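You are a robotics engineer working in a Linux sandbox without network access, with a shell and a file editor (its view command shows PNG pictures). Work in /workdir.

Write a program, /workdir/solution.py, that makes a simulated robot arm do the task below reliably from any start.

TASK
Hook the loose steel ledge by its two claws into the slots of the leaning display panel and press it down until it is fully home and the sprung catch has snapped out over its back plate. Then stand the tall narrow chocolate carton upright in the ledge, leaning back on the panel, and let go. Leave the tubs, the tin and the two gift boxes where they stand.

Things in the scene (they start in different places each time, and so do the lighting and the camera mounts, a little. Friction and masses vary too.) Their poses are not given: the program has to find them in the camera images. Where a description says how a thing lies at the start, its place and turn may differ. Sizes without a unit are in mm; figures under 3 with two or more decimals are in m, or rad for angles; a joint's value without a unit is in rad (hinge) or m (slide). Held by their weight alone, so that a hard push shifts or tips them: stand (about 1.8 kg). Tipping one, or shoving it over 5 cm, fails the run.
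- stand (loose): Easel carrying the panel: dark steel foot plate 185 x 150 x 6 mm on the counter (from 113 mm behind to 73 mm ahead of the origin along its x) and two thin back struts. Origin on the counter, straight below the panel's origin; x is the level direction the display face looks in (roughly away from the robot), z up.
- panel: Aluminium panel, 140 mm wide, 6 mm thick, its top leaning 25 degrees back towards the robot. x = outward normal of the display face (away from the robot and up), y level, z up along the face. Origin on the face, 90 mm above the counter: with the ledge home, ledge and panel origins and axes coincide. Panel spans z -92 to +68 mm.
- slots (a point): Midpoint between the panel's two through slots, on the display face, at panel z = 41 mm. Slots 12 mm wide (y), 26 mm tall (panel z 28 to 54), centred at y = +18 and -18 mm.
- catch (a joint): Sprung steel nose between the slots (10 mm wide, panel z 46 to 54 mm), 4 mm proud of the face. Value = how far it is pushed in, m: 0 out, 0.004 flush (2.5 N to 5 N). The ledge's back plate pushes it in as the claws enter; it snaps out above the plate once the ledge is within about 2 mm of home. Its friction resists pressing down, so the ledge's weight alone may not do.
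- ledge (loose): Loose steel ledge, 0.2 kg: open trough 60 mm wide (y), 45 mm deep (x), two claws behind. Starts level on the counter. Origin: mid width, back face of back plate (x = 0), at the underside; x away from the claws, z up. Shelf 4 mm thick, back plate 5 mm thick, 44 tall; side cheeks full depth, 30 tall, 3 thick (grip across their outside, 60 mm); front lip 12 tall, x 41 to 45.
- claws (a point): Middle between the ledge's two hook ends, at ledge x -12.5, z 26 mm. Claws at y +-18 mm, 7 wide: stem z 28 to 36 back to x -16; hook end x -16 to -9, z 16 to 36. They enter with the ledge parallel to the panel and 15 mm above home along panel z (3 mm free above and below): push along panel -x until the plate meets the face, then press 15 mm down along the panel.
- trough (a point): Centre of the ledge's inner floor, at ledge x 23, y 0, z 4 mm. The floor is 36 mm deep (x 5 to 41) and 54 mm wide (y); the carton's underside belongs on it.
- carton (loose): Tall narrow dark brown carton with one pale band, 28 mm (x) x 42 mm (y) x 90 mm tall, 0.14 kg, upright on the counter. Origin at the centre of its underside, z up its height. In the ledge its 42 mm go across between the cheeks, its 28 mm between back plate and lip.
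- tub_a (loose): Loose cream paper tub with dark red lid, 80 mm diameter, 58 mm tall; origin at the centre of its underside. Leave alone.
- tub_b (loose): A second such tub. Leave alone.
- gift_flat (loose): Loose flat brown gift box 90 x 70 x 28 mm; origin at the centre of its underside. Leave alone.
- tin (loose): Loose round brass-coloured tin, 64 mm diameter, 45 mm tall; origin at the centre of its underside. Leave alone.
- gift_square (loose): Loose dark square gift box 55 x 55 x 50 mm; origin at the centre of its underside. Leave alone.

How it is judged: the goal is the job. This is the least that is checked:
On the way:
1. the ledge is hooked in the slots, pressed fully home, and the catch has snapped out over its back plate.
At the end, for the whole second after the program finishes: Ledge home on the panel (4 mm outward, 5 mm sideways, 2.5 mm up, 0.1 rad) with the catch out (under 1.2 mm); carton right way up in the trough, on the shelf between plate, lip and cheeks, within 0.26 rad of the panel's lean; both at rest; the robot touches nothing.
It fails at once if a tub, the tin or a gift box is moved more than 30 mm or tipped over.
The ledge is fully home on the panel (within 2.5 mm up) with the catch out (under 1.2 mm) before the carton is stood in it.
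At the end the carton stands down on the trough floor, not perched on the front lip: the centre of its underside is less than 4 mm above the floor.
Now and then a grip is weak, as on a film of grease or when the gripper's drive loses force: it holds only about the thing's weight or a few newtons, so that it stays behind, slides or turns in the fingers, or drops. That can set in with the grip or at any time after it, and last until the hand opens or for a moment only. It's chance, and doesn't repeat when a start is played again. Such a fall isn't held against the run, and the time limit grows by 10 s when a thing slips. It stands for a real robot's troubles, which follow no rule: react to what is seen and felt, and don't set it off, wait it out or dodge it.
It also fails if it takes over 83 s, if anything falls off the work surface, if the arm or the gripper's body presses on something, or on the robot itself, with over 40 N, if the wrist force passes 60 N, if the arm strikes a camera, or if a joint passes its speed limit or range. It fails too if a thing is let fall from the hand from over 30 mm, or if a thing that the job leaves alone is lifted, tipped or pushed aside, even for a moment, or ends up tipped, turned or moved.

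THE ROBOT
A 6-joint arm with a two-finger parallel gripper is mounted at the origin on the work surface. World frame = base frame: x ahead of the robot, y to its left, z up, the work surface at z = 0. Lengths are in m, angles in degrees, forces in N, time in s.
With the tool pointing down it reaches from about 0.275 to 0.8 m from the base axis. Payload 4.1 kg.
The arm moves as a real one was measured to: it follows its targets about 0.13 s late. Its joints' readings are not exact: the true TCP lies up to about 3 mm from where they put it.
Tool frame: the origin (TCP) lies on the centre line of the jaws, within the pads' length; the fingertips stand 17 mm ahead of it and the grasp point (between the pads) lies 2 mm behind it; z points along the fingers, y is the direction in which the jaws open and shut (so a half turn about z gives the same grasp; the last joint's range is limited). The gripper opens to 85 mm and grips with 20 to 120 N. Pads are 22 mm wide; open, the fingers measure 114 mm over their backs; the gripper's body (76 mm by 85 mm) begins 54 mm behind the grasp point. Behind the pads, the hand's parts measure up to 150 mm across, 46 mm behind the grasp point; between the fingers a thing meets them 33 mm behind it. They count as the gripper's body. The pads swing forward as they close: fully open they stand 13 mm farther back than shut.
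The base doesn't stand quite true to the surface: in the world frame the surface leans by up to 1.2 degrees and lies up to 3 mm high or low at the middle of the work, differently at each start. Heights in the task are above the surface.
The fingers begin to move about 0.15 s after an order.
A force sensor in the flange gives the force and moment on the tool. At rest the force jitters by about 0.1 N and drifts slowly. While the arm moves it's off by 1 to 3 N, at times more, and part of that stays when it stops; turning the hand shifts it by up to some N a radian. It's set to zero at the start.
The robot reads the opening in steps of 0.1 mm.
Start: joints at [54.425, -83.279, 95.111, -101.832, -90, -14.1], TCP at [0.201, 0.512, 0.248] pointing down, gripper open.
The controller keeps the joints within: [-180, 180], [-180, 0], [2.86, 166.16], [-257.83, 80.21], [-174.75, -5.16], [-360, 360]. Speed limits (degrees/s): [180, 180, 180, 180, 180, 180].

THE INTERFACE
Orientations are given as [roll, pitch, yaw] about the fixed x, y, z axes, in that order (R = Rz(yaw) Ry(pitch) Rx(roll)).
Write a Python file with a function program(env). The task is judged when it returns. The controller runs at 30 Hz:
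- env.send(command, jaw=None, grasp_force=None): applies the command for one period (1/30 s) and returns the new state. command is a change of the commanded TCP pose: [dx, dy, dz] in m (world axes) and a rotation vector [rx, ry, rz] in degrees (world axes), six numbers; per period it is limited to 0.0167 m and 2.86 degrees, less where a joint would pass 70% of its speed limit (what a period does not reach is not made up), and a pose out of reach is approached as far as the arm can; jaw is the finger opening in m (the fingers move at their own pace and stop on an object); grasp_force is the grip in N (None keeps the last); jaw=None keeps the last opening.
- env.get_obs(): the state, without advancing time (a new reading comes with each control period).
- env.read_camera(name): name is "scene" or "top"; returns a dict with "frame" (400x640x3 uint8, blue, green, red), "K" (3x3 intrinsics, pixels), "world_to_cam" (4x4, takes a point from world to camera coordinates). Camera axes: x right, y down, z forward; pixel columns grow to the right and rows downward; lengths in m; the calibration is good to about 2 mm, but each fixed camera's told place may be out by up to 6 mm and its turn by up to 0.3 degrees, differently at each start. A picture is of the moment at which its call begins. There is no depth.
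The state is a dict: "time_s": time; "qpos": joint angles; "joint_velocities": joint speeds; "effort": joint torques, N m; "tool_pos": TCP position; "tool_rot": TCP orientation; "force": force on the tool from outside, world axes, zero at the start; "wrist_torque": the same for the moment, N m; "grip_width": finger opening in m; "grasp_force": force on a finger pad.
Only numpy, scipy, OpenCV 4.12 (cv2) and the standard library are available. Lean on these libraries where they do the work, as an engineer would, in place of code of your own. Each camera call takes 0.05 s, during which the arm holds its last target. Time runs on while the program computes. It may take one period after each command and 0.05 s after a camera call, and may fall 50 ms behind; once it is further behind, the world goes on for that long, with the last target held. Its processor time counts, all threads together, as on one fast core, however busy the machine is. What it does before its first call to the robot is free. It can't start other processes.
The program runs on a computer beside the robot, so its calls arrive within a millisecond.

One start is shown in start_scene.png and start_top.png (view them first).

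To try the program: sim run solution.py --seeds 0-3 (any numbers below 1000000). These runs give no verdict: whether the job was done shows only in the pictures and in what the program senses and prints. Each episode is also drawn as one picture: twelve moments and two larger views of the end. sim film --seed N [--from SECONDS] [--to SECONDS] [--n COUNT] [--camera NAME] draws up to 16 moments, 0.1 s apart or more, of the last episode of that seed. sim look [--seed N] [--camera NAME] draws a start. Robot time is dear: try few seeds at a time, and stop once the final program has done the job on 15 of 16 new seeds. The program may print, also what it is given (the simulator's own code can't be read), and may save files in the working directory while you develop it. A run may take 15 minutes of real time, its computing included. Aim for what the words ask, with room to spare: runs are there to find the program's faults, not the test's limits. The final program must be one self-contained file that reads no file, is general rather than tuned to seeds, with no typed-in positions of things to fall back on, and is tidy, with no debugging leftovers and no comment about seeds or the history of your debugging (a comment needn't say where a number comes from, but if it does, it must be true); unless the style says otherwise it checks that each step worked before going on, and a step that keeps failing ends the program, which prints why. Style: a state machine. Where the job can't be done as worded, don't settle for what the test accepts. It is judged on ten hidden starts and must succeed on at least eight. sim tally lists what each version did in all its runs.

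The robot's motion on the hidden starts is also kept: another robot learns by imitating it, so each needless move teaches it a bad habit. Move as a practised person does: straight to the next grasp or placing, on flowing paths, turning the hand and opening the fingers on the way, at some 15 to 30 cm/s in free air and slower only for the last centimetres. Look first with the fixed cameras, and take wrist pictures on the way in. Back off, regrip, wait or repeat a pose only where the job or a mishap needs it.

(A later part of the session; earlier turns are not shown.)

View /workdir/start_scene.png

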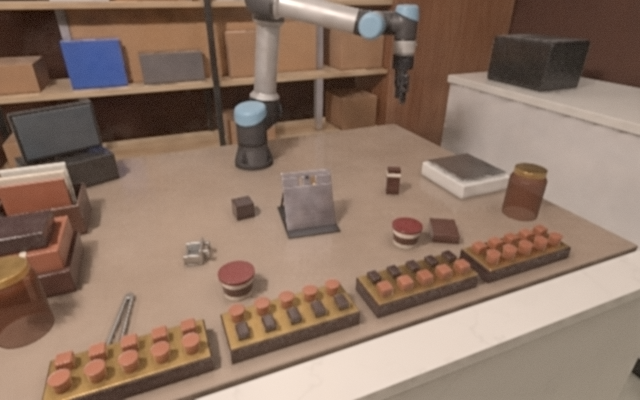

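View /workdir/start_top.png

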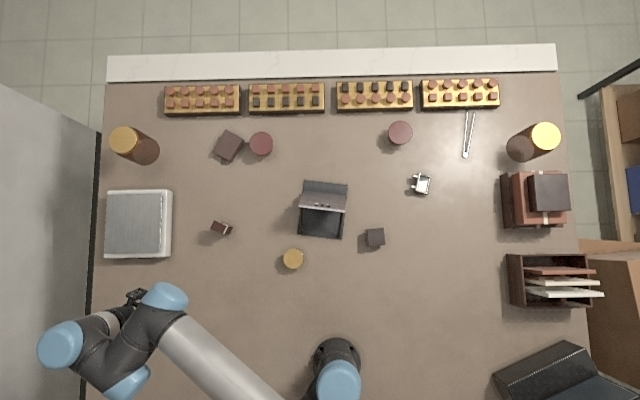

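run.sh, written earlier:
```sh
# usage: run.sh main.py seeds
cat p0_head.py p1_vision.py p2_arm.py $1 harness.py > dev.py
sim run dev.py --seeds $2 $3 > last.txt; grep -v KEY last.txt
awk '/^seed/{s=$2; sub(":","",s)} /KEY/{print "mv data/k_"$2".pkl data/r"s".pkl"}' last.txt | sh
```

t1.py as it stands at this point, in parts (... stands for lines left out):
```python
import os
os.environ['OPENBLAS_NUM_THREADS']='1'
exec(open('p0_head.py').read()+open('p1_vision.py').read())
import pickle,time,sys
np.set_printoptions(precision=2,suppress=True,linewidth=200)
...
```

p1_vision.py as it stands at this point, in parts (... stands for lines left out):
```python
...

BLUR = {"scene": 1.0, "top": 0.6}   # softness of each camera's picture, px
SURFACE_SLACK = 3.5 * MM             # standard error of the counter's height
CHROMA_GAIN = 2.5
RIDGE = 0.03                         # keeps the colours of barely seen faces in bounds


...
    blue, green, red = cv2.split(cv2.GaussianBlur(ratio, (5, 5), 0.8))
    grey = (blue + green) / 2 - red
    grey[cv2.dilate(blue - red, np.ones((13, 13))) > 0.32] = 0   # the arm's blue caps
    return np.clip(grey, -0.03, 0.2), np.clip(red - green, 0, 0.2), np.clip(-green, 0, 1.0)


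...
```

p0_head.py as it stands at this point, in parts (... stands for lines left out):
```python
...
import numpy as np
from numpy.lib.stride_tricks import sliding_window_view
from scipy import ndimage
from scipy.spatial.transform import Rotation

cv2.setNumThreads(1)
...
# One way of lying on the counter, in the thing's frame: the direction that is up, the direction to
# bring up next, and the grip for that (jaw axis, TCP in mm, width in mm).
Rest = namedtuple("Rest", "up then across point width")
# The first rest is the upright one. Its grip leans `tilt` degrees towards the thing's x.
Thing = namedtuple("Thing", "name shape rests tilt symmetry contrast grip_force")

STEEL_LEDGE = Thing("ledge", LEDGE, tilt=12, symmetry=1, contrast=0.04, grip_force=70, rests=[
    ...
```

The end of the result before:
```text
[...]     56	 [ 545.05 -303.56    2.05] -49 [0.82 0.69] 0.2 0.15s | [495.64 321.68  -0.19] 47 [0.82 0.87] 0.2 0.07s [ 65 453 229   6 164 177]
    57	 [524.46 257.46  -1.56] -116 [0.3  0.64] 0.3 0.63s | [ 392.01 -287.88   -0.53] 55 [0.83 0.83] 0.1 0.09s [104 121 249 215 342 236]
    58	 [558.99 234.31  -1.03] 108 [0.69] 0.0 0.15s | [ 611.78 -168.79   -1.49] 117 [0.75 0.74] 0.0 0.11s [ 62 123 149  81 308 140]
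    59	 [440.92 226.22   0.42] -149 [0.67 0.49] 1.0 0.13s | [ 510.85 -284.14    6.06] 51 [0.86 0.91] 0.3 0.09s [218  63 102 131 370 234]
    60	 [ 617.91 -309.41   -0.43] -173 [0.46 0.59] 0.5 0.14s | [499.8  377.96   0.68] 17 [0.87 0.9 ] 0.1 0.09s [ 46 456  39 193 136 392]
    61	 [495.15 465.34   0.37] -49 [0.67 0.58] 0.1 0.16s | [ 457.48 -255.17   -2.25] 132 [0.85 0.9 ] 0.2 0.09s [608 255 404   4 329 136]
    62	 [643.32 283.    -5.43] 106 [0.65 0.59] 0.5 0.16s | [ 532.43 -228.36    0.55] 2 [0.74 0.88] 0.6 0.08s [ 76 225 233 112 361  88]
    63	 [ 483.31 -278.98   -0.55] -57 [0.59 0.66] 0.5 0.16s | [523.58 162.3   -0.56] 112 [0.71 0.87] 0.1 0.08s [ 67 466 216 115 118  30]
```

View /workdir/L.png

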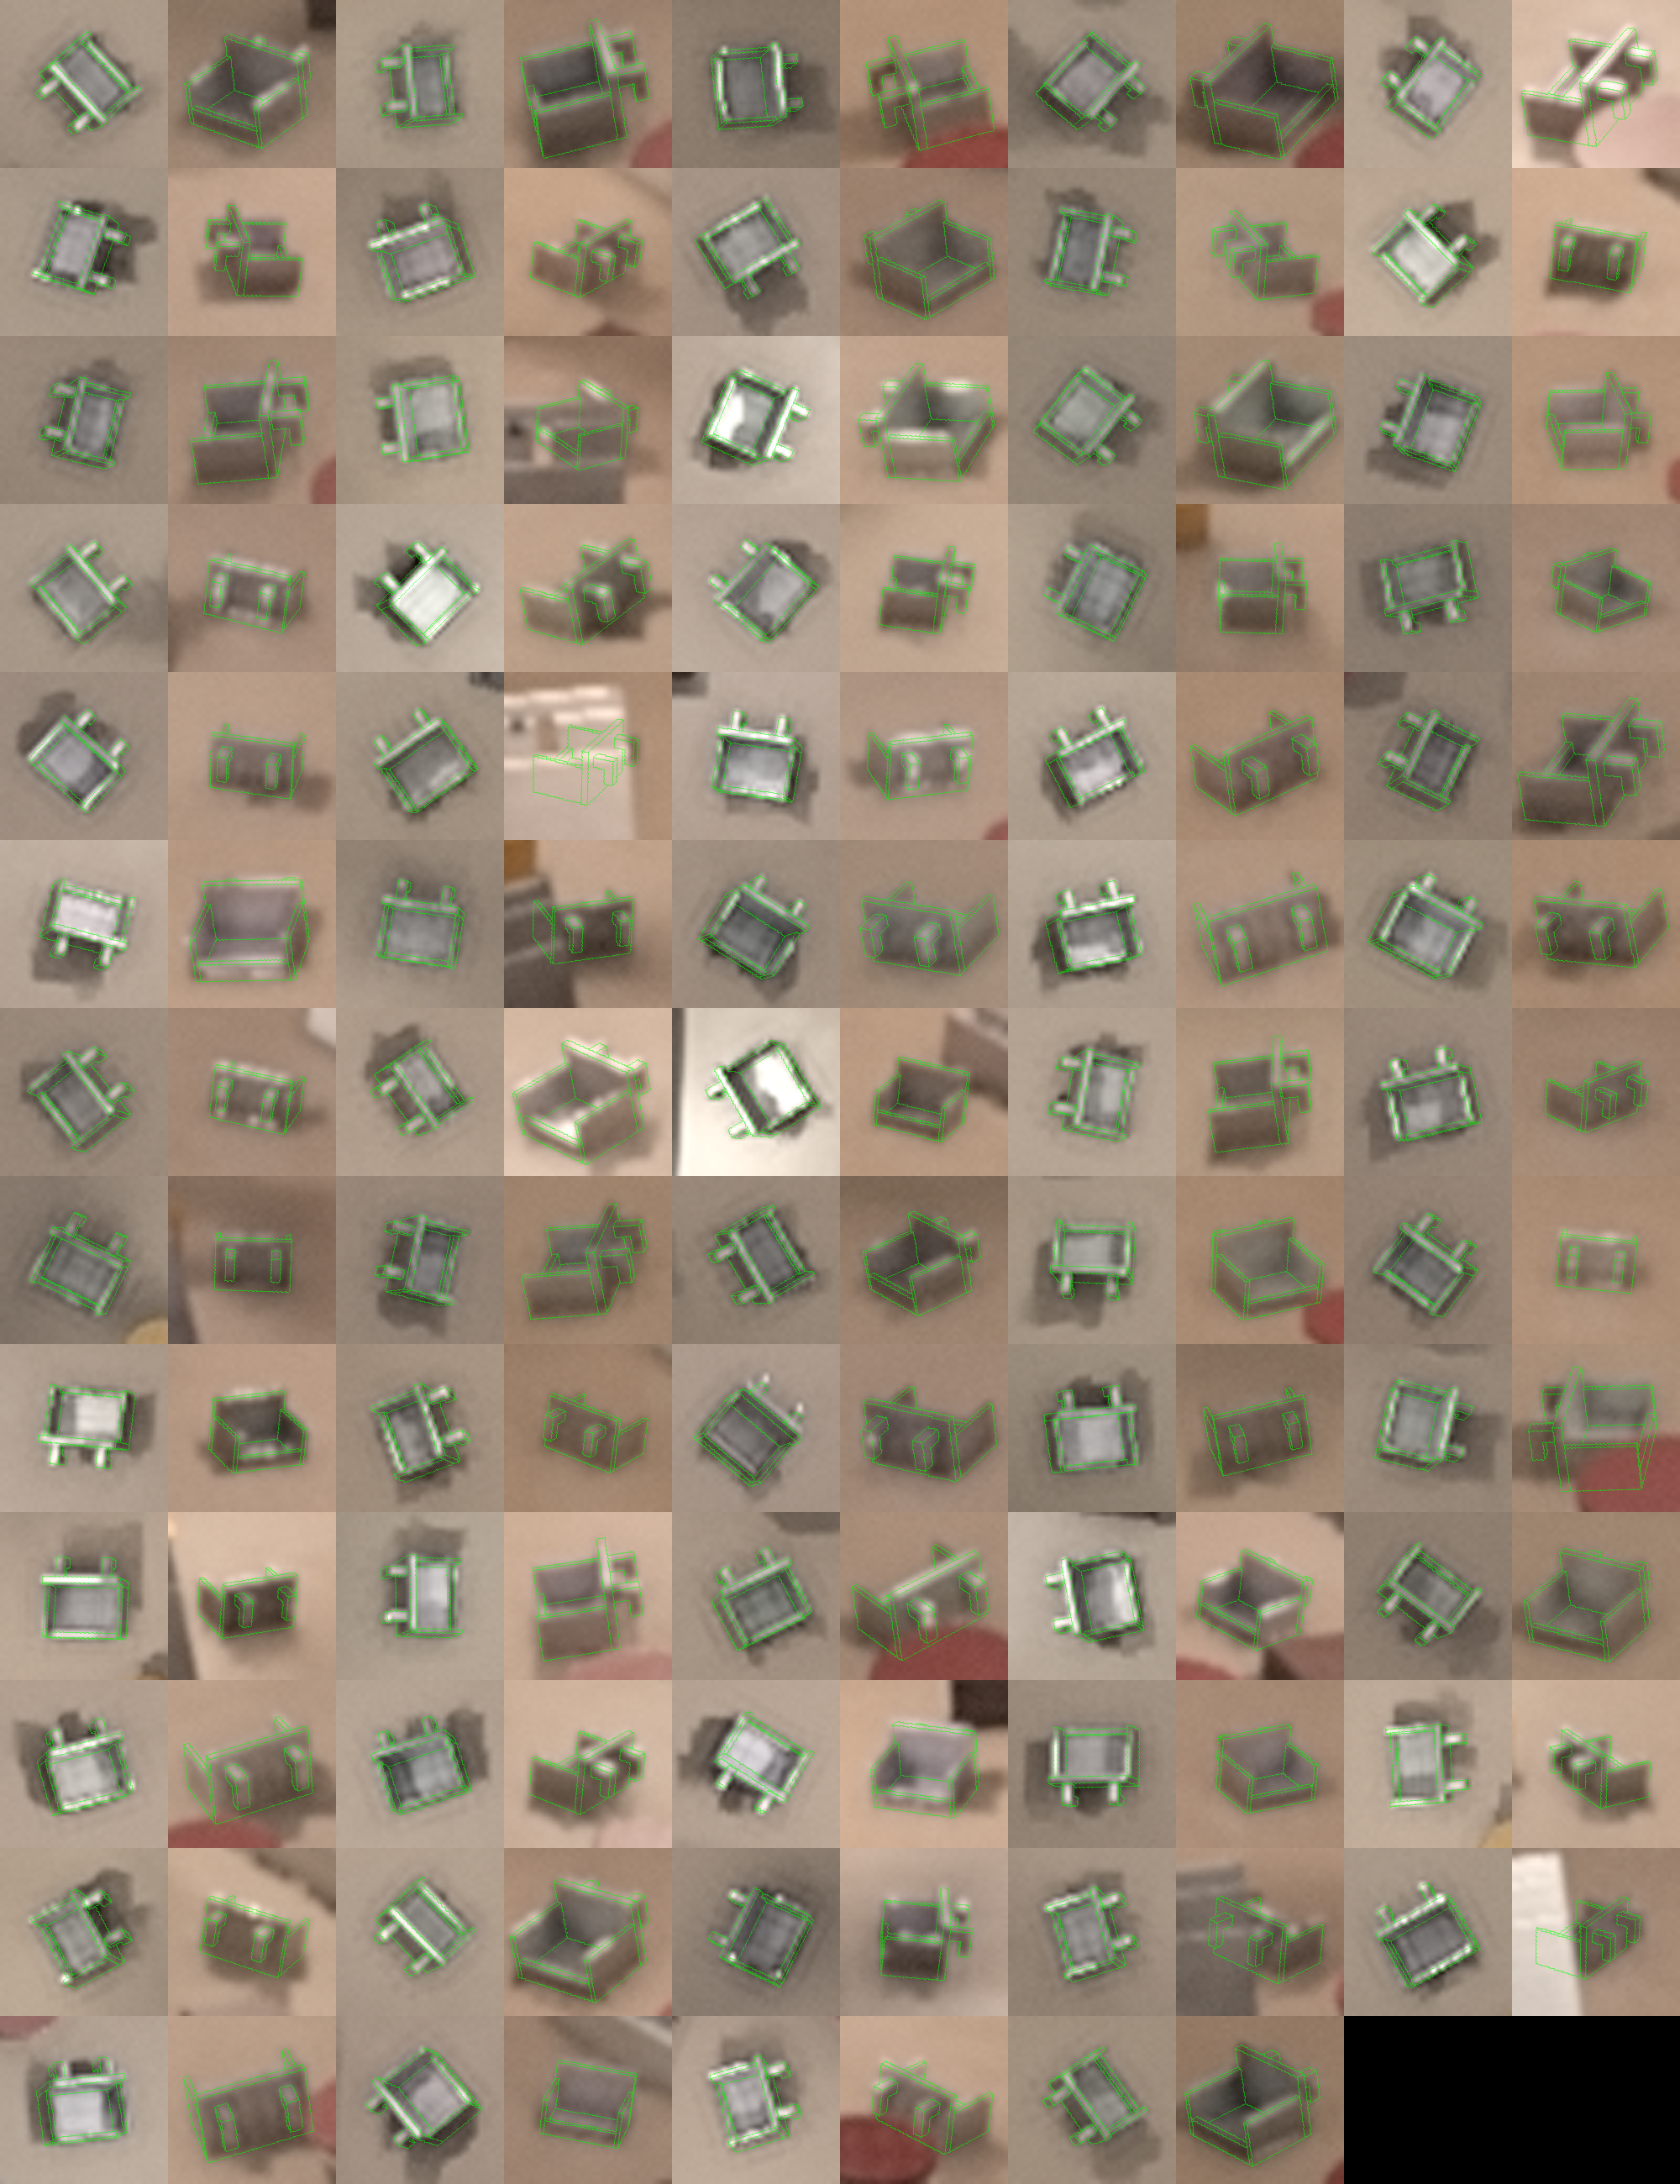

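```bash
cd /workdir; python3 - <<'E'
s=open('p1_vision.py').read()
s=s.replace("    return np.clip(grey, -0.03, 0.2),","    return np.clip(grey, -0.03, 0.2),")
s+='''def clutter_points(top, level, known):
    """Level positions of whatever is on the counter, apart from the `known` bodies."""
    _, red, dark = cues(top)
    mask = np.uint8((red > 0.05) | (dark > 0.45))
    for shape, place in known:
        hull = cv2.convexHull(np.int32(top.project(apply(place, shape.corners)).round()))
        cv2.fillConvexPoly(mask, hull, 0)
        cv2.polylines(mask, [hull], True, 0, thickness=7)
    mask = cv2.morphologyEx(mask, cv2.MORPH_OPEN, np.ones((5, 5)))
    rims = mask - cv2.erode(mask, np.ones((3, 3)))
    return top.on_level(np.argwhere(rims)[:, ::-1], level + CLUTTER_HEIGHT)[:, :2]


def clearance(tool, opening, stand, clutter):
    """Least distance from the open hand to the panel, the stand's struts and the clutter."""
    grid = np.array(np.meshgrid([0, 0.5, 1], [0, 1], np.linspace(0, 1, 7))).reshape(3, -1).T
    parts = [*hand_shape(opening).boxes, box("body", (-38, 38), (-42, 42), (-220, -85))]
    points = np.vstack([apply(tool @ b.frame, b.low + (b.high - b.low) * grid) for b in parts])
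    above = np.maximum(points[:, 2] - stand[2, 3] - CLUTTER_HEIGHT, 0)
    gaps = [np.hypot(clutter.query(points[:, :2])[0], above).min()]
    for b in STAND.boxes:
        if b.part in ("panel", "strut"):
            local = apply(inv(stand @ b.frame), points)
            gaps.append(norm(local - np.clip(local, b.low, b.high), axis=1).min())
    return min(gaps)


'''
s=s.replace("CHROMA_GAIN = 2.5\n","CLUTTER_HEIGHT = 58 * MM             # the tubs are the tallest of the things to leave alone\nCHROMA_GAIN = 2.5\n")
open('p1_vision.py','w').write(s)
s=open('p0_head.py').read()
s=s.replace("from scipy.spatial.transform","from scipy.spatial import KDTree\nfrom scipy.spatial.transform")
s=s.replace('''# The first rest is the upright one. Its grip leans `tilt` degrees towards the thing's x.
Thing = namedtuple("Thing", "name shape rests tilt symmetry contrast grip_force")''','''# The first rest is the upright one; its grip may lean by any of `tilts` (degrees) towards the thing's x.
# `symmetry` counts the alike turns about z; `contrast` is how well its colour stands out at the least.
Thing = namedtuple("Thing", "name shape rests tilts symmetry contrast grip_force")''')
s=s.replace("tilt=12,","tilts=(12, 4, 22, 32),").replace("tilt=0,","tilts=(0, 15, -15, 30, -30),")
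open('p0_head.py','w').write(s)
E
cat > p2_arm.py <<'E'
# ---------------------------------------------------------------- motion

PERIOD = 1 / 30
FREE_SPEED = 0.29      # m/s
TURN_SPEED = 78.0      # degrees/s
ACCELERATION = 0.7     # m/s^2
BUMP_FORCE = 14.0      # N


class Dropped(Exception):
    """The fingers have closed on nothing."""


class Bumped(Exception):
    """The hand has met something in free air."""


def swing_and_twist(a, b):
    """Split the turn from tool pose a to b into a tilt of the tool's axis and a spin (degrees) about it."""
    swing = Rotation.align_vectors([b[:3, 2]], [a[:3, 2]])[0]
    rest = (swing.as_matrix() @ a[:3, :3]).T @ b[:3, :3]
    return swing.as_rotvec(degrees=True), np.degrees(np.arctan2(rest[1, 0], rest[0, 0]))


def bearing(frame):
    return np.degrees(np.arctan2(frame[1, 3], frame[0, 3]))


class Arm:
    """Keeps the commanded tool pose, turns paths into commands and watches the grip."""

    def __init__(self, env):
        self.env = env
        self.state = env.get_obs()
        self.target = self.tool
        self.jaw = None
        self.grip_force = None
        self.held_width = None

    @property
    def tool(self):
        rotation = Rotation.from_euler("xyz", self.state["tool_rot"], degrees=True)
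        return pose(self.state["tool_pos"], rotation.as_matrix())

    @property
    def force(self):
        return np.array(self.state["force"])

    @property
    def weak(self):
        return self.state["grasp_force"] < 0.5 * self.grip_force

    def view(self, name):
        self.state = self.env.get_obs()
        shot = self.env.read_camera(name)
        return View(name, shot["frame"], np.asarray(shot["K"]) @ np.asarray(shot["world_to_cam"])[:3])

    def wrist_allows(self, goals):
        """Whether the last joint stays well within its range on the way through the goals."""
        angle, previous = self.state["qpos"][5], self.target
        for goal in goals:
            angle += swing_and_twist(previous, goal)[1] + bearing(goal) - bearing(previous)
            previous = goal
            if abs(angle) > 320:
                return False
        return True

    def step(self, target):
        move, spin = target[:3, 3] - self.target[:3, 3], rotation_between(self.target, target)
        move, spin = move / max(1, norm(move) / 0.016), spin / max(1, norm(spin) / 2.8)
        self.target = pose(self.target[:3, 3] + move, turn(spin, 1) @ self.target[:3, :3])
        self.state = self.env.send(np.r_[move, spin], jaw=self.jaw, grasp_force=self.grip_force)
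        if self.held_width and self.state["grip_width"] < self.held_width - 6 * MM:
            self.held_width = None
            raise Dropped

    def wait(self, seconds, until=lambda: False):
        for _ in range(round(seconds / PERIOD)):
            self.step(self.target)
            if until():
                return True
        return False

    def settle(self):
        """Wait until the arm has caught up. Where it cannot follow, take its pose for the target."""
        if not self.wait(0.6, lambda: norm(self.tool[:3, 3] - self.target[:3, 3]) < 0.7 * MM):
            self.target = self.tool

    def halt(self, recoil=(0, 0, 0)):
        """Stop where the arm is now rather than where its lagging target has got to."""
        self.step(pose(self.tool[:3, 3] + recoil, self.target[:3, :3]))

    def close(self, width, force):
        """Grip; true if the fingers hold something of about that width firmly."""
        self.jaw, self.grip_force = max(width - 20 * MM, 0), force
        self.wait(0.9, lambda: not self.weak)
        self.wait(2 * PERIOD)
        if self.weak or abs(self.state["grip_width"] - width) > 6 * MM:
            return False
        self.held_width = self.state["grip_width"]
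        return True

    def open(self, width):
        self.held_width, self.jaw = None, width
        self.wait(0.7, lambda: self.state["grip_width"] > width - 6 * MM)

    def path(self, vias, goal, straight, rounding, speed, arrival):
        """Poses, one a period, through rounded vias. The hand turns except on the `straight` ends."""
        corners = np.array([self.target[:3, 3], *vias, goal[:3, 3]])
        marks = np.r_[0, np.cumsum(norm(np.diff(corners, axis=0), axis=1) + 1e-6)]
        along, pitch = np.linspace(0, marks[-1], 400, retstep=True)

        def smoothed(values, samples):
            mirrored = np.pad(values, 399, "reflect", reflect_type="odd")
            return ndimage.gaussian_filter1d(mirrored, samples)[399:-399]

        points = np.array([smoothed(np.interp(along, marks, c), min(rounding / pitch, 60)) for c in corners.T])
        first, last = np.minimum(straight, 0.4 * marks[-1])
        share = smoothed(np.interp(along, [first, marks[-1] - last], [0, 1]), 14)
        swing, twist = swing_and_twist(self.target, goal)
        # Pace by whichever takes longer, moving or turning, and ease in and out.
        lengths = np.maximum(norm(np.diff(points), axis=0) + 1e-9,
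                             np.diff(share) * np.hypot(norm(swing), twist) * speed / TURN_SPEED)
        done = np.cumsum(lengths) - lengths / 2
        pace = np.sqrt(np.minimum(2 * ACCELERATION * done, arrival ** 2 + ACCELERATION * (lengths.sum() - done)))
        times = np.r_[0, np.cumsum(lengths / np.minimum(pace, speed))]
        start = self.target[:3, :3]
        for t in np.linspace(0, times[-1], int(times[-1] / PERIOD) + 2)[1:]:
            part = np.interp(t, times, share)
            yield pose([np.interp(t, times, c) for c in points], turn(swing, part) @ start @ turn(Z, twist * part))

    def glide(self, goal, vias=(), straight=(0, 0), rounding=25 * MM, speed=FREE_SPEED, arrival=0.0,
              until=lambda: False):
        """Move through free air; false if `until` has cut the move short."""
        usual = self.force
        for target in self.path(vias, goal, straight, rounding, speed, arrival):
            self.step(target)
            if norm(self.force - usual) > BUMP_FORCE:
                self.halt(unit(self.force - usual) * 2 * MM)
                raise Bumped
            usual += 0.1 * (self.force - usual)
            if until():
                return False
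        return True

    def feel(self, direction, distance, speed, until):
        """Creep along a direction. Returns the tool pose at which `until` came true, else None."""
        for _ in range(int(np.ceil(distance / speed / PERIOD))):
            self.step(moved(self.target, direction * speed * PERIOD))
            if until():
                touch = self.tool
                self.halt()
                return touch
        return None


class Gauge:
    """Force on the tool along a frame's axes, counted from the moment the gauge is made."""

    def __init__(self, arm, frame):
        self.arm, self.axes = arm, frame[:3, :3]
        readings = [arm.force]
        for _ in range(2):
            arm.wait(PERIOD)
            readings.append(arm.force)
        self.zero = np.mean(readings, axis=0)

    def __call__(self):
        return (self.arm.force - self.zero) @ self.axes


E
cat > p3_job.py <<'E'
# ---------------------------------------------------------------- the job

ENTRY = 15            # mm above home at which the claws pass through the slots
CLAW_REACH = 16       # mm
TOUCH = 1.6           # N: first contact
SEATED = 6.3          # N: more than the catch's spring, less than shifts the stand
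PRESSED = 10.0        # N: more than the catch's friction
# Where the claws try for the slots, (y, z) in mm from where the camera puts them.
ENTRY_TRIES = ((0, 0), (0, 4), (0, -4), (3.5, 0), (-3.5, 0), (3.5, 4), (-3.5, 4), (3.5, -4), (-3.5, -4))
MAX_VISITS = 6


def grip_pose(rest, approach, lift=0.0):
    """Tool pose in a thing's frame for a rest's grip, the fingers pointing along `approach`."""
    axes = np.column_stack([np.cross(rest.across, approach), rest.across, approach])
    return pose(np.array(rest.point) * MM + rest.up * lift, axes)


HALF_TURN = pose(rotation=turn(Z, 180))


class Job:
    """The state machine. Each state does one step, checks it and returns the next state."""

    def __init__(self, env):
        self.arm = Arm(env)
        self.thing = STEEL_LEDGE     # the thing being worked on
        self.places = {}             # where each thing was last seen or left, by name
        self.first_views = None
        self.calibration = None      # (slack, doubt) of each camera, by name
        self.stand = None
        self.clutter = None
        self.grip = None             # tool pose in the frame of the thing in the hand
        self.rest = None             # how the thing lay when it was gripped
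        self.opening = None          # jaw opening around it
        self.landing = None          # where to set it down, if it is not going to the panel
        self.home = None             # pose of the ledge when it is home, as felt
        self.gauge = None
        self.failures = 0            # fit-ups that have failed with the present grip
        self.maybe_hooked = False

    def run(self):
        state, visits = self.survey, Counter()
        while state:
            step = f"{state.__name__} ({self.thing.name})"
            visits[step] += 1
            if visits[step] > MAX_VISITS:
                return self.give_up(f"step {step} keeps failing")
            print(f"{self.arm.state['time_s']:5.1f} s  {step}")
            try:
                state = state()
            except Dropped:
                print(f"the {self.thing.name} has slipped out of the fingers")
                state = self.let_be
            except Bumped:
                print("the hand has bumped into something")
                state = self.back_off
        return None

    @staticmethod
    def give_up(reason):
        print(f"Stopped: {reason}.")

    # ------------------------------------------------------------ helpers

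    @property
    def panel(self):
        return self.stand @ STAND_TO_PANEL

    @property
    def level(self):
        return self.stand[2, 3]

    @property
    def place(self):
        return self.places[self.thing.name]

    @place.setter
    def place(self, value):
        self.places[self.thing.name] = value

    def calibrated(self, view):
        return view.corrected(*self.calibration[view.name])

    def recalibrate(self, views, slacks, doubts):
        for view, slack, doubt in zip(views, slacks, doubts):
            self.calibration[view.name] = (self.calibration[view.name][0] + slack, doubt)

    def held_in(self, frame, tool=None):
        """Position, in mm in `frame`, of the thing in the hand."""
        return (inv(frame) @ (self.arm.tool if tool is None else tool) @ inv(self.grip))[:3, 3] / MM

    def hand(self):
        return hand_shape(self.arm.state["grip_width"] + MM), self.arm.tool

    def travel(self, goal, approach=None, **options):
        """Rise, cross above the clutter and the panel, and come in to `goal` along `approach`."""
        arm = self.arm
        if arm.held_width:
            overhang = norm(apply(inv(self.grip), self.thing.shape.corners), axis=1).max() - 5 * MM
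            away = Z
        else:
            overhang, away = 15 * MM, -arm.target[:3, 2]
        low, high = self.level + overhang + 0.095, self.level + overhang + 0.175
        summit = apply(self.panel, (0, 0, 68 * MM))

        def near_panel(points):
            return norm(points[..., :2] - summit[:2], axis=-1) < 0.15

        def raised(point, direction):
            return point + direction * max((high if near_panel(point) else low) - point[2], 0) / direction[2]

        start, end = arm.target[:3, 3], goal[:3, 3]
        first = raised(start, away)
        last = end + Z * max(high - end[2], 0) if approach is None else raised(end, -approach)
        line = np.linspace(first, last, 40)
        crossing = line[near_panel(line)]
        over = [np.r_[p[:2], max(p[2], high)] for p in (*crossing[:1], *crossing[-1:])]
        straight = [min(norm(a - b), 0.07) for a, b in ((first, start), (last, end))]
        return arm.glide(goal, [first, *over, last], (straight[0], straight[1] if approach is not None else 0),
                         **options)

    def withdraw(self, distance):
        self.arm.glide(moved(self.arm.target, -self.arm.target[:3, 2] * distance))
        self.arm.settle()

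    def facing_panel(self, grip):
        """The grip, with a symmetric thing's frame chosen so that the hand suits the panel best."""
        if self.thing.symmetry == 1:
            return grip
        options = [g for g in (grip, HALF_TURN @ grip) if g[0, 2] < 0.1]
        pick = self.place @ grip
        return min(options, key=lambda g: abs(swing_and_twist(pick, self.panel @ g)[1]))

    def plan_grip(self):
        """Choose the grip and opening that keep clear of the neighbours, and what follows the grip."""
        thing, place = self.thing, self.place
        rest = self.rest = max(thing.rests, key=lambda r: place[2, :3] @ r.up)
        wide, narrow = (rest.width + 22) * MM, (rest.width + 15) * MM
        on_foot = self.first_views[0].covers((STAND, self.stand), apply(place, thing.shape.centre))
        if rest is thing.rests[0] and not on_foot:
            options = [(grip_pose(rest, turn(Y, tilt) @ -Z, lift), opening, None) for tilt in thing.tilts
                       for lift, opening in ((0, wide), (4 * MM, narrow))]
        else:
            # Turn it up if there is room to lean the hand; if not, first move it into the open.
            options = [(grip_pose(rest, -rest.up), opening, rest.up) for opening in (wide, narrow)]
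            if not on_foot and 0.36 < norm(place[:2, 3]) < 0.66:
                options.insert(0, (grip_pose(rest, -unit(rest.up + rest.then)), wide, rest.then))
        gaps = []
        for grip, opening, _ in options:
            gaps.append(clearance(place @ grip, opening, self.stand, self.clutter))
            if gaps[-1] > 12 * MM:
                break
        grip, self.opening, up = options[np.argmax(gaps)]
        self.landing = None if up is None else self.landing_pose(grip, up)

        def effort(g):
            pick = place @ g
            then = self.panel @ self.facing_panel(g) if up is None else self.landing @ g
            return not self.arm.wrist_allows([pick, then]), abs(swing_and_twist(self.arm.target, pick)[1])

        self.grip = min((grip, grip @ HALF_TURN), key=effort)

    def landing_pose(self, grip, up):
        """A pose in the open with the thing's `up` upwards and the hand leaning towards the base."""
        spot = free_spot(self.first_views[0], self.level)
        rotation = upright(up)
        fingers = rotation @ grip[:3, 2]
        if norm(fingers[:2]) < 0.1:
            rotation = upright(self.place[:3, :3] @ up) @ self.place[:3, :3]
        else:
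            rotation = turn(Z, np.degrees(np.arctan2(spot[1], spot[0]) - np.arctan2(fingers[1], fingers[0]))) @ rotation
        place = pose(spot - rotation @ self.thing.shape.centre, rotation)
        return moved(place, Z * (self.level - apply(place, self.thing.shape.corners)[:, 2].min()))

    def see_in_hand(self, scene, hand):
        """Update the grip from a picture; false if the thing has turned or slid too far in it."""
        expected = hand[1] @ inv(self.grip)
        spread = expected[:3, :3] @ np.diag([0.3, 0.05, 4]) * MM
        options = dict(others=[hand], leap=3, rounds=6)
        fit = refine([scene], self.thing.shape, expected, spread, (), **options)
        loose = refine([scene], self.thing.shape, fit.place, 3 * spread, [4 * expected[:3, 1]], **options)
        slid = (inv(expected) @ fit.place)[2, 3]
        turned = norm(rotation_between(expected, loose.place))
        print(f"   in hand: slid {slid / MM:.1f} turned {turned:.1f} q {fit.quality} {loose.quality}")
        if abs(slid) > 11 * MM or loose.quality[0] < 0.2 or (turned > 12 and loose.quality[0] > fit.quality[0] + 0.1):
            return False
        self.grip = inv(fit.place) @ hand[1]
        return True

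    # ------------------------------------------------------------ states: looking and picking

    def survey(self):
        """Find the stand, the ledge and the carton."""
        views = self.first_views = [self.arm.view("top"), self.arm.view("scene")]
        fit = find_stand(*views)
        if fit is None:
            print("the stand was not found")
            return self.survey
        self.stand = fit.place
        self.calibration = {v.name: (slack, 0.7) for v, slack in zip(views, fit.slack)}
        top, scene = map(self.calibrated, views)
        for thing in (STEEL_LEDGE, CHOCOLATE_CARTON):
            fit = find_thing(top, scene, thing, thing.rests[:1], self.stand)
            if fit is None:
                print(f"the {thing.name} was not found")
                return self.survey
            self.places[thing.name] = fit.place
        known = [(STAND, self.stand), (LEDGE, self.places["ledge"]), (CARTON, self.places["carton"])]
        self.clutter = KDTree(clutter_points(top, self.level, known))
        return self.reach

    def reach(self):
        self.plan_grip()
        self.arm.jaw = self.opening
        goal = self.place @ self.grip
        if norm(goal[:2, 3] - self.arm.target[:2, 3]) < 0.08 and abs(swing_and_twist(self.arm.target, goal)[1]) < 20:
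            self.arm.glide(goal, [goal[:3, 3] - goal[:3, 2] * 0.02])
        else:
            self.travel(goal, goal[:3, 2])
        return self.take

    def take(self):
        self.failures, self.maybe_hooked = 0, False
        if self.arm.close(self.rest.width * MM, self.thing.grip_force):
            return self.carry
        print("no firm grip")
        if abs(self.arm.state["grip_width"] - self.rest.width * MM) > 6 * MM:
            return self.let_be
        self.arm.open(self.opening)
        return self.take

    def carry(self):
        """Bring the thing to where the scene camera sees it above the panel, or to its landing place."""
        arm = self.arm
        pick, grip = arm.target, self.grip

        def staying_behind():
            return arm.weak and arm.tool[2, 3] < pick[2, 3] + 15 * MM

        if self.landing is not None:
            arrived = self.travel(moved(self.landing @ grip, 15 * MM * Z), -Z, until=staying_behind)
        else:
            self.grip = self.facing_panel(grip)
            arrived = self.travel(self.lookout(), until=staying_behind)
        if arrived:
            return self.look if self.landing is None else self.set_down
        print("the grip has gone weak")
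        self.grip = grip
        arm.halt()
        gauge = Gauge(arm, np.eye(4))
        arm.feel(-Z, arm.target[2, 3] - pick[2, 3], 0.03, lambda: gauge()[2] > PRESSED)
        arm.open(self.opening)
        arm.glide(pick)
        return self.take

    def lookout(self):
        ledge = self.thing is STEEL_LEDGE
        return (self.panel @ shift(38, 0, 84) if ledge else self.home @ shift(50, 0, 76)) @ self.grip

    def look(self):
        """Measure how the thing sits in the hand; with the ledge, also tie the camera to the arm."""
        self.arm.settle()
        raw = self.arm.view("scene")
        if self.thing is STEEL_LEDGE:
            shape, tool = self.hand()
            fit = refine([self.calibrated(raw).corrected((0, 0), 3.0)], shape, tool, np.eye(3) * 1e-5, (),
                         others=[(LEDGE, tool @ inv(self.grip))], rounds=5, rays=2)
            print("   hand", fit.slack, fit.quality, "raw", self.calibration["scene"][0] + fit.slack)
            self.recalibrate([raw], fit.slack, [0.3])
        scene = self.calibrated(raw).corrected((0, 0), 0.02)
        if self.arm.weak or self.failures > 1 or not self.see_in_hand(scene, self.hand()):
            print(f"the {self.thing.name} needs a fresh grip")
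            return self.take_back
        if self.thing is CHOCOLATE_CARTON:
            return self.stand_carton
        # Once the stand has been touched, the first picture from above is out of date.
        top = self.calibrated(self.first_views[0]).corrected((0, 0), 1.2)
        views = [top, scene] if self.home is None else [scene]
        spread = ON_COUNTER if self.home is None else np.diag([5, 5, 1]) * MM
        fit = refine(views, STAND, self.stand, spread, (0.2 * X, 0.2 * Y, 2 * Z), rounds=4, rays=2)
        print("   stand moved", (fit.place - self.stand)[:3, 3] / MM, fit.quality, fit.slack.ravel())
        if fit.quality[-1] < 0.3:
            return self.give_up("the stand is no longer where it was")
        self.stand = fit.place
        self.recalibrate(views[:-1], fit.slack, [0.7])
        return self.enter

    # ------------------------------------------------------------ states: the ledge

    def enter(self):
        """Pass the claws through the slots and push until the back plate meets the face."""
        arm, panel = self.arm, self.panel
        outward, sideways = panel[:3, 0], panel[:3, 1]
        # The picture fixes the slots' line of sight better than their depth, so close in along it.
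        eye = apply(inv(panel), self.first_views[1].eye)
        slant = eye[1] / eye[0]
        start = panel @ shift(CLAW_REACH + 9, 9 * slant, ENTRY) @ self.grip
        arm.glide(start, [(panel @ shift(36, 16 * slant, ENTRY + 4) @ self.grip)[:3, 3]], rounding=7 * MM)
        arm.wait(3 * PERIOD)
        force = self.gauge = Gauge(arm, panel)
        self.home = panel

        def touching():
            return force()[0] > TOUCH or abs(force()[1]) > TOUCH

        touch = arm.feel(-outward - slant * sideways, 11 * MM, 0.016, touching)
        for y, z in ENTRY_TRIES:
            if (y, z) != (0, 0):
                arm.glide(panel @ shift(depth + 2.5, *self.held_in(panel)[1:]) @ self.grip)
                arm.glide(panel @ shift(depth + 2.5, centre + y, ENTRY + z) @ self.grip)
                touch = None
            for _ in range(4):
                if touch is not None and force()[0] < TOUCH:
                    arm.step(moved(arm.target, sideways * np.sign(force()[1]) * 1.2 * MM))
                    arm.wait(3 * PERIOD)
                    touch = None
                if touch is None:
                    reach = self.held_in(panel)[0] + 10
                    touch = arm.feel(-outward, reach * MM, 0.02, touching)
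            if touch is None:
                break
            depth = self.held_in(panel, touch)[0]
            seat = arm.feel(-outward, 6 * MM, 0.008, lambda: force()[0] > SEATED)
            print("   entry", y, z, self.held_in(panel, touch), self.held_in(panel, seat), force())
            if seat is None or arm.weak:
                break
            # The catch gives way for 4 mm; the face does not give at all.
            if depth - self.held_in(panel, seat)[0] > 2:
                self.home = panel @ shift(*self.held_in(panel, seat)[:2])
                return self.press
            if (y, z) == (0, 0):
                centre = (depth - CLAW_REACH) * slant
        print("the claws have not gone in")
        return self.back_out

    def press(self):
        """Slide the ledge down to its stop, feeling for the catch's snap."""
        arm, force, home = self.arm, self.gauge, self.home
        outward, up = home[:3, 0], home[:3, 2]
        self.maybe_hooked = True
        # Riding on the catch, just off the face, the plate feels the catch let go.
        arm.glide(home @ shift(0.9, 0, self.held_in(home)[2]) @ self.grip)
        top = self.held_in(home)[2]
        pushes = []

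        def snapped():
            return len(pushes) > 8 and np.median(pushes) > 2 and np.mean(pushes[-2:]) < np.median(pushes) - 2

        def stopped():
            pushes.append(force()[0])
            return force()[2] > PRESSED

        stop = arm.feel(-up, 10 * MM, 0.025, stopped)
        if stop is None:
            stop = arm.feel(-up, 12 * MM, 0.011, stopped)
        travel = top - self.held_in(home, stop)[2]
        print("   press", top, travel, snapped(), stop is not None, np.round(pushes, 1))
        if stop is not None and travel > 10 and snapped():
            return self.release_ledge
        if stop is not None and travel > 10:
            return self.try_catch
        # Hooks that are behind the panel resist a pull.
        force = Gauge(arm, home)
        if travel > 5 and arm.feel(outward, 5 * MM, 0.01, lambda: force()[0] < -2) is not None:
            print("the ledge is hooked but its stop was not felt")
            arm.open(self.opening)
            return self.regrip_hooked
        arm.feel(up, (travel + 0.5) * MM, 0.02, lambda: force()[2] < -PRESSED)
        return self.back_out

    def try_catch(self):
        """The snap was not felt: see whether the catch holds the ledge down."""
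        arm, up = self.arm, self.home[:3, 2]
        force = self.gauge
        if arm.feel(up, 5.5 * MM, 0.008, lambda: force()[2] < -SEATED) is None:
            print("the catch is not out")
            arm.open(self.opening)
            return self.regrip_hooked
        arm.feel(-up, 6 * MM, 0.008, lambda: force()[2] > PRESSED)
        return self.release_ledge

    def regrip_hooked(self):
        """Take a fresh grip on the ledge where it hangs, and press it down again."""
        arm = self.arm
        arm.jaw = self.opening
        goal = self.home @ shift(1, 0, 6) @ self.grip
        if norm(goal[:3, 3] - arm.target[:3, 3]) > 0.04:
            self.travel(goal, goal[:3, 2])
        else:
            arm.glide(goal)
        arm.settle()
        force = self.gauge = Gauge(arm, self.home)
        if not arm.close(60 * MM, self.thing.grip_force):
            self.maybe_hooked = False
            return self.let_be
        if arm.feel(-self.home[:3, 2], 20 * MM, 0.011, lambda: force()[2] > PRESSED) is None:
            arm.open(self.opening)
            return self.regrip_hooked
        return self.try_catch

    def release_ledge(self):
        self.arm.open(75 * MM)
        self.thing, self.maybe_hooked = CHOCOLATE_CARTON, False
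        top, scene = map(self.calibrated, self.first_views)
        self.place = fit_on_counter(top, scene, CARTON, self.place, self.stand, rounds=3).place
        return self.reach

    def back_out(self):
        """Draw the thing away from the panel and go back to where the camera can measure it."""
        arm, frame = self.arm, self.home
        self.failures += 1
        force = Gauge(arm, frame)
        if self.thing is STEEL_LEDGE:
            distance = (CLAW_REACH + 10 - self.held_in(frame)[0]) * MM
            if arm.feel(frame[:3, 0], distance, 0.02, lambda: force()[0] < -2 * SEATED) is not None:
                print("the ledge hangs on its hooks")
                arm.open(self.opening)
                return self.regrip_hooked
            via = moved(arm.target, frame[:3, 0] * 12 * MM)
        else:
            via = moved(arm.target, frame[:3, 2] * 30 * MM)
        arm.glide(self.lookout(), [via[:3, 3]], rounding=6 * MM)
        return self.look

    # ------------------------------------------------------------ states: the carton

    def stand_carton(self):
        """Bring the carton's back against the plate, above the lip, and slide it down to the floor."""
        arm, home = self.arm, self.home
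        outward, up = home[:3, 0], home[:3, 2]
        arm.glide(home @ shift(32, 0, 23) @ self.grip, [(home @ shift(44, 0, 32) @ self.grip)[:3, 3]], rounding=8 * MM)
        arm.wait(3 * PERIOD)
        force = Gauge(arm, home)
        back = arm.feel(-outward, 25 * MM, 0.016, lambda: force()[0] > TOUCH)
        print("   back", self.held_in(home, back), back is not None)
        if back is None:
            print("the back plate was not felt")
            return self.back_out
        arm.step(moved(arm.target, outward * 1.2 * MM))
        floor = arm.feel(-up, 11 * MM, 0.035, lambda: force()[2] > 3)
        if floor is None:
            floor = arm.feel(-up, 15 * MM, 0.018, lambda: force()[2] > 3)
        print("   floor", self.held_in(home, floor), floor is not None)
        if self.held_in(home, floor)[2] > 9:
            print("the carton has stopped short of the floor")
            return self.back_out
        arm.open(self.opening)
        self.withdraw(0.06)
        return self.check_carton

    def check_carton(self):
        """See that the carton stands on the trough's floor, leaning like the panel."""
        scene = self.calibrated(self.arm.view("scene"))
        expected = self.panel @ shift(20, self.held_in(self.panel, self.home @ self.grip)[1], 4)
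        others = [(LEDGE, expected @ shift(-20, 0, -4)), (STAND, self.stand)]
        spread = expected[:3, :3] @ np.diag([0.5, 3, 3]) * MM
        fit = refine([scene.corrected((0, 0), 0.02)], CARTON, expected, spread, [expected[:3, 0]], others)
        offset = (inv(expected) @ fit.place)[:3, 3] / MM
        print("   check", offset, norm(rotation_between(expected, fit.place)), fit.quality)
        if fit.quality[0] < 0.4:
            print("the carton is not in the ledge")
            return self.search
        if offset[2] < 4 and norm(rotation_between(expected, fit.place)) < 6:
            print("Done: the ledge is home and the carton stands in it.")
            return None
        print("the carton is perched")
        self.place = fit.place @ shift(x=6)
        self.arm.glide(self.place @ self.grip)
        return self.back_out if self.arm.close(42 * MM, self.thing.grip_force) else self.let_be

    # ------------------------------------------------------------ states: mishaps

    def take_back(self):
        """Carry the thing back to where it was picked up."""
        options = [self.place, self.place @ HALF_TURN][:self.thing.symmetry]
        self.landing = min(options, key=lambda p: norm(rotation_between(self.arm.target, p @ self.grip)))
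        self.travel(moved(self.landing @ self.grip, 35 * MM * Z), -Z, arrival=0.03)
        return self.set_down

    def set_down(self):
        """Lower the thing until the counter bears it, and let go."""
        arm = self.arm
        arm.wait(3 * PERIOD)
        force = Gauge(arm, np.eye(4))
        arm.feel(-Z, self.held_in(pose(self.landing[:3, 3]))[2] * MM + 6 * MM, 0.025, lambda: force()[2] > 3.5)
        self.place = self.landing
        arm.open(self.opening)
        self.withdraw(0.06)
        return self.glance

    def let_be(self):
        """Open the empty hand and get it clear of whatever it has lost."""
        arm = self.arm
        arm.settle()
        arm.open(self.opening)
        if arm.tool[2, 3] < self.level + 0.16:
            self.withdraw(0.05)
        return self.glance

    def back_off(self):
        arm = self.arm
        arm.wait(0.2)
        arm.settle()
        if not arm.held_width:
            self.withdraw(0.05)
            return self.search
        arm.glide(moved(arm.target, 0.03 * Z))
        return self.take_back

    def glance(self):
        """If the scene camera shows the thing where it was left, there is no need to search."""
        scene, shape = self.calibrated(self.arm.view("scene")), self.thing.shape
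        fit = refine([scene], shape, self.place, np.diag([5, 5, 0.3]) * MM, others=[self.hand()], leap=3)
        print("   glance", (fit.place - self.place)[:3, 3] / MM, rotation_between(self.place, fit.place), fit.quality)
        if fit.quality[0] < 0.5 or norm((fit.place - self.place)[:3, 3]) > 15 * MM:
            return self.search
        self.place = fit.place
        return self.reach

    def search(self):
        """Swing the arm out of the cameras' way and look for the thing, however it lies."""
        arm = self.arm
        lost = arm.tool
        side = -1 if bearing(lost) > 0 else 1
        swing = turn(Z, side * 52)
        spot = swing @ unit([*lost[:2, 3], 0]) * 0.48 + 0.25 * Z
        self.travel(pose(spot, swing @ Rotation.align_vectors([-Z], [lost[:3, 2]])[0].as_matrix() @ lost[:3, :3]))
        arm.settle()
        top, scene = self.calibrated(arm.view("top")), self.calibrated(arm.view("scene"))
        hints = [p for p in changed_spots(top, self.first_views[0]) if norm((p - lost[:3, 3])[:2]) < 0.2]
        hints.sort(key=lambda p: norm((p - lost[:3, 3])[:2]))
        fit = find_thing(top, scene, self.thing, self.thing.rests, self.stand, hints[:3])
        if fit is not None:
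            print("   found", fit.place[:3, 3], fit.place[2, :3], fit.quality)
            self.place = fit.place
            return self.reach
        if self.maybe_hooked:
            return self.regrip_hooked
        print(f"the {self.thing.name} was not found")
        return self.search


def program(env):
    np.set_printoptions(precision=2, suppress=True, linewidth=200)
    Job(env).run()
E
time sh run.sh p3_job.py 1,4,44,47
```

```text
seed 1: ran (43.84 s, 0.81 s of it while the program computed)
  peaks (forces smoothed over 0.04 s; joint_speed as a share of its limit): {'wrist_N': 25.64, 'joint_speed': 0.34}
  printed:
      0.0 s  survey (ledge)
      0.1 s  reach (ledge)
      4.7 s  take (ledge)
      5.0 s  carry (ledge)
      7.2 s  look (ledge)
       hand [[-0.09  1.01]] [0.48] raw [[-1.21  2.57]]
       in hand: slid 4.7 turned 6.0 q [0.59] [0.63]
       stand moved [-1.59  0.6   1.7 ] [0.84 0.8 ] [ 0.14 -0.29  0.   -0.  ]
      7.4 s  enter (ledge)
       entry 0 0 [15.97 -0.1  14.81] [10.71 -0.31 14.73] [ 0.5  -2.36 -0.4 ]
    the claws have not gone in
     10.0 s  back_out (ledge)
     11.7 s  look (ledge)
       hand [[0.03 0.04]] [0.46] raw [[-1.18  2.61]]
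       in hand: slid 0.0 turned 4.6 q [0.58] [0.56]
       stand moved [0.58 0.15 0.11] [0.81] [-0.  0.]
     11.8 s  enter (ledge)
       entry 0 0 [15.48  0.17 14.83] [10.23 -0.05 14.77] [ 1.19 -2.3   0.06]
    the claws have not gone in
     14.4 s  back_out (ledge)
     16.1 s  look (ledge)
       hand [[ 0.  -0.1]] [0.49] raw [[-1.18  2.51]]
    the ledge needs a fresh grip
     16.2 s  take_back (ledge)
     18.4 s  set_down (ledge)
     21.0 s  glance (ledge)
       glance [ 0.2   0.08 -0.  ] [ 0.    0.   -0.21] [0.52]
     21.0 s  reach (ledge)
     21.8 s  take (ledge)
     22.2 s  carry (ledge)
     24.4 s  look (ledge)
       hand [[-0.04  0.02]] [0.51] raw [[-1.22  2.53]]
       in hand: slid 5.5 turned 6.8 q [0.52] [0.6]
       stand moved [ 0.43 -0.09 -0.  ] [0.81] [0. 0.]
     24.6 s  enter (ledge)
       entry 0 0 [14.93  0.51 14.83] [ 9.68  0.29 14.76] [ 0.72 -2.76 -0.06]
    the claws have not gone in
     27.3 s  back_out (ledge)
     29.0 s  look (ledge)
       hand [[ 0.   -0.03]] [0.49] raw [[-1.22  2.5 ]]
       in hand: slid -0.5 turned 7.0 q [0.53] [0.6]
       stand moved [0.06 0.02 0.01] [0.81] [0. 0.]
     29.1 s  enter (ledge)
       entry 0 0 [ 5.01 -4.2  14.37] [ 1.39 -4.22 14.41] [10.85 -2.1  -4.09]
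     32.6 s  press (ledge)
       press 14.396396630341632 13.904392086237655 True True [ 4.2  4.2  3.7  4.5  3.9  4.1  4.8  4.7  3.9  3.2  3.2  3.1  3.3  3.2  4.   4.   3.9  3.9  4.2  3.7 -0.5 -0.7 -0.3 -0.6 -0.5 -3. ]
     33.6 s  release_ledge (ledge)
     33.8 s  reach (carton)
     36.2 s  take (carton)
     36.6 s  carry (carton)
     39.0 s  look (carton)
       in hand: slid -1.3 turned 2.8 q [0.5] [0.6]
     39.2 s  stand_carton (carton)
       back [29.41  0.08 22.84] True
       floor [30.35  0.09  2.89] True
     42.5 s  check_carton (carton)
       check [ 0.08  5.19 -1.63] 1.0832559371021957 [0.72]
    Done: the ledge is home and the carton stands in it.
seed 4: ran (19.92 s, 0.47 s of it while the program computed)
  peaks (forces smoothed over 0.04 s; joint_speed as a share of its limit): {'wrist_N': 14.44, 'joint_speed': 0.33}
  printed:
      0.0 s  survey (ledge)
      0.1 s  reach (ledge)
      4.3 s  take (ledge)
      4.7 s  carry (ledge)
      7.0 s  look (ledge)
       hand [[-1.76 -0.73]] [0.7] raw [[-1.65 -1.59]]
       in hand: slid 0.6 turned 5.6 q [0.64] [0.81]
       stand moved [ 2.76  4.04 -1.41] [0.87 0.71] [1.22 0.77 0.   0.  ]
      7.2 s  enter (ledge)
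       entry 0 0 [13.23  0.27 14.87] [ 9.76  0.22 14.86] [ 9.41 -0.39 -5.03]
      9.8 s  press (ledge)
       press 14.863628118286714 15.262396851778426 True True [ 4.6  4.3  4.9  3.5  2.1  2.7  3.2  3.   3.3  3.7  3.3  3.3  3.2  3.2  3.4  2.7  2.9  3.5  3.   3.3  3.4  3.   3.  -0.7 -0.9 -1.3 -1.  -0.6 -2.2 -3.9]
     10.9 s  release_ledge (ledge)
     11.2 s  reach (carton)
     13.0 s  take (carton)
     13.4 s  carry (carton)
     15.2 s  look (carton)
       in hand: slid 0.9 turned 9.1 q [0.83] [0.86]
     15.4 s  stand_carton (carton)
       back [27.76 -0.01 22.83] True
       floor [28.84 -0.02  7.77] True
     18.6 s  check_carton (carton)
       check [-0.    1.79  3.79] 1.3289493050158883 [0.78]
    Done: the ledge is home and the carton stands in it.
seed 44: ran (21.53 s, 0.45 s of it while the program computed)
  peaks (forces smoothed over 0.04 s; joint_speed as a share of its limit): {'wrist_N': 20.54, 'joint_speed': 0.44}
  printed:
      0.0 s  survey (ledge)
      0.1 s  reach (ledge)
      4.5 s  take (ledge)
      4.8 s  carry (ledge)
      7.0 s  look (ledge)
       hand [[-1.14  1.02]] [0.38] raw [[-1.04  1.55]]
       in hand: slid 8.0 turned 0.9 q [0.59] [0.58]
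       stand moved [-0.56  2.98  2.21] [0.81 0.68] [ 0.95 -0.11  0.   -0.  ]
      7.1 s  enter (ledge)
       entry 0 0 [-4.01  1.45 14.9 ] [-6.98  1.45 14.94] [ 8.08  0.22 -4.41]
     10.5 s  press (ledge)
       press 14.968556282018254 14.220116393667475 True True [ 4.2  4.1  3.6  3.8  3.5  3.3  3.8  3.   3.6  4.   3.3  3.9  3.   3.1  3.   2.4  2.3  2.8  2.7  2.6 -1.1 -1.7 -1.3 -0.8 -0.2 -1.9 -4.8]
     11.5 s  release_ledge (ledge)
     11.8 s  reach (carton)
     14.0 s  take (carton)
     14.4 s  carry (carton)
     16.7 s  look (carton)
       in hand: slid -3.0 turned 0.2 q [0.73] [0.75]
     16.8 s  stand_carton (carton)
       back [27.8   0.05 22.88] True
       floor [29.05  0.02  4.32] True
     20.2 s  check_carton (carton)
       check [-0.09 -3.69  0.52] 1.3697443047639493 [0.7]
    Done: the ledge is home and the carton stands in it.
seed 47: stopped at 26.85 s: the force at the wrist passed 60 N (26.85 s, 1.41 s of it while the program computed)
  peaks (forces smoothed over 0.04 s; joint_speed as a share of its limit): {'wrist_N': 60.9, 'joint_speed': 0.58}
  printed:
      0.0 s  survey (ledge)
      0.1 s  reach (ledge)
      4.3 s  take (ledge)
      4.8 s  carry (ledge)
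      7.4 s  look (ledge)
       hand [[-0.17  1.15]] [0.6] raw [[-2.06  1.19]]
       in hand: slid 4.1 turned 4.7 q [0.54] [0.56]
       stand moved [-1.66  0.87  2.54] [0.77 0.56] [ 0.28 -0.39  0.   -0.  ]
      7.5 s  enter (ledge)
       entry 0 0 [-3.29  0.26 14.9 ] [-6.47  0.24 14.9 ] [ 9.54  1.85 -4.9 ]
     10.9 s  press (ledge)
       press 14.90302765782657 15.29467042560471 True True [ 4.6  4.1  4.5  3.6  4.   2.7  2.8  3.   2.9  2.6  3.4  3.   3.1  3.1  2.9  3.2  3.   2.5  3.1  3.3  3.7  3.7  3.1 -0.4 -1.  -1.  -1.4 -1.2 -3.2 -5.4]
     12.0 s  release_ledge (ledge)
     12.2 s  reach (carton)
    the hand has bumped into something
     12.6 s  back_off (carton)
    the hand has bumped into something
     13.2 s  back_off (carton)
    the hand has bumped into something
     13.8 s  back_off (carton)
    the hand has bumped into something
     14.3 s  back_off (carton)
     15.3 s  search (carton)
       found [0.53 0.19 0.  ] [0. 0. 1.] [0.69 0.89]
     17.7 s  reach (carton)
    the hand has bumped into something
     21.0 s  back_off (carton)
     22.0 s  search (carton)
       found [0.53 0.19 0.  ] [0. 0. 1.] [0.55 0.89]
     24.4 s  reach (carton)
seed 1 drawn, picture: /workdir/pics/film_83_1.png
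seed 4 drawn, picture: /workdir/pics/film_83_4.png
seed 44 drawn, picture: /workdir/pics/film_83_44.png
seed 47 drawn, picture: /workdir/pics/film_83_47.png
4 run

real	0m40.972s
user	0m0.046s
sys	0m0.021s
```

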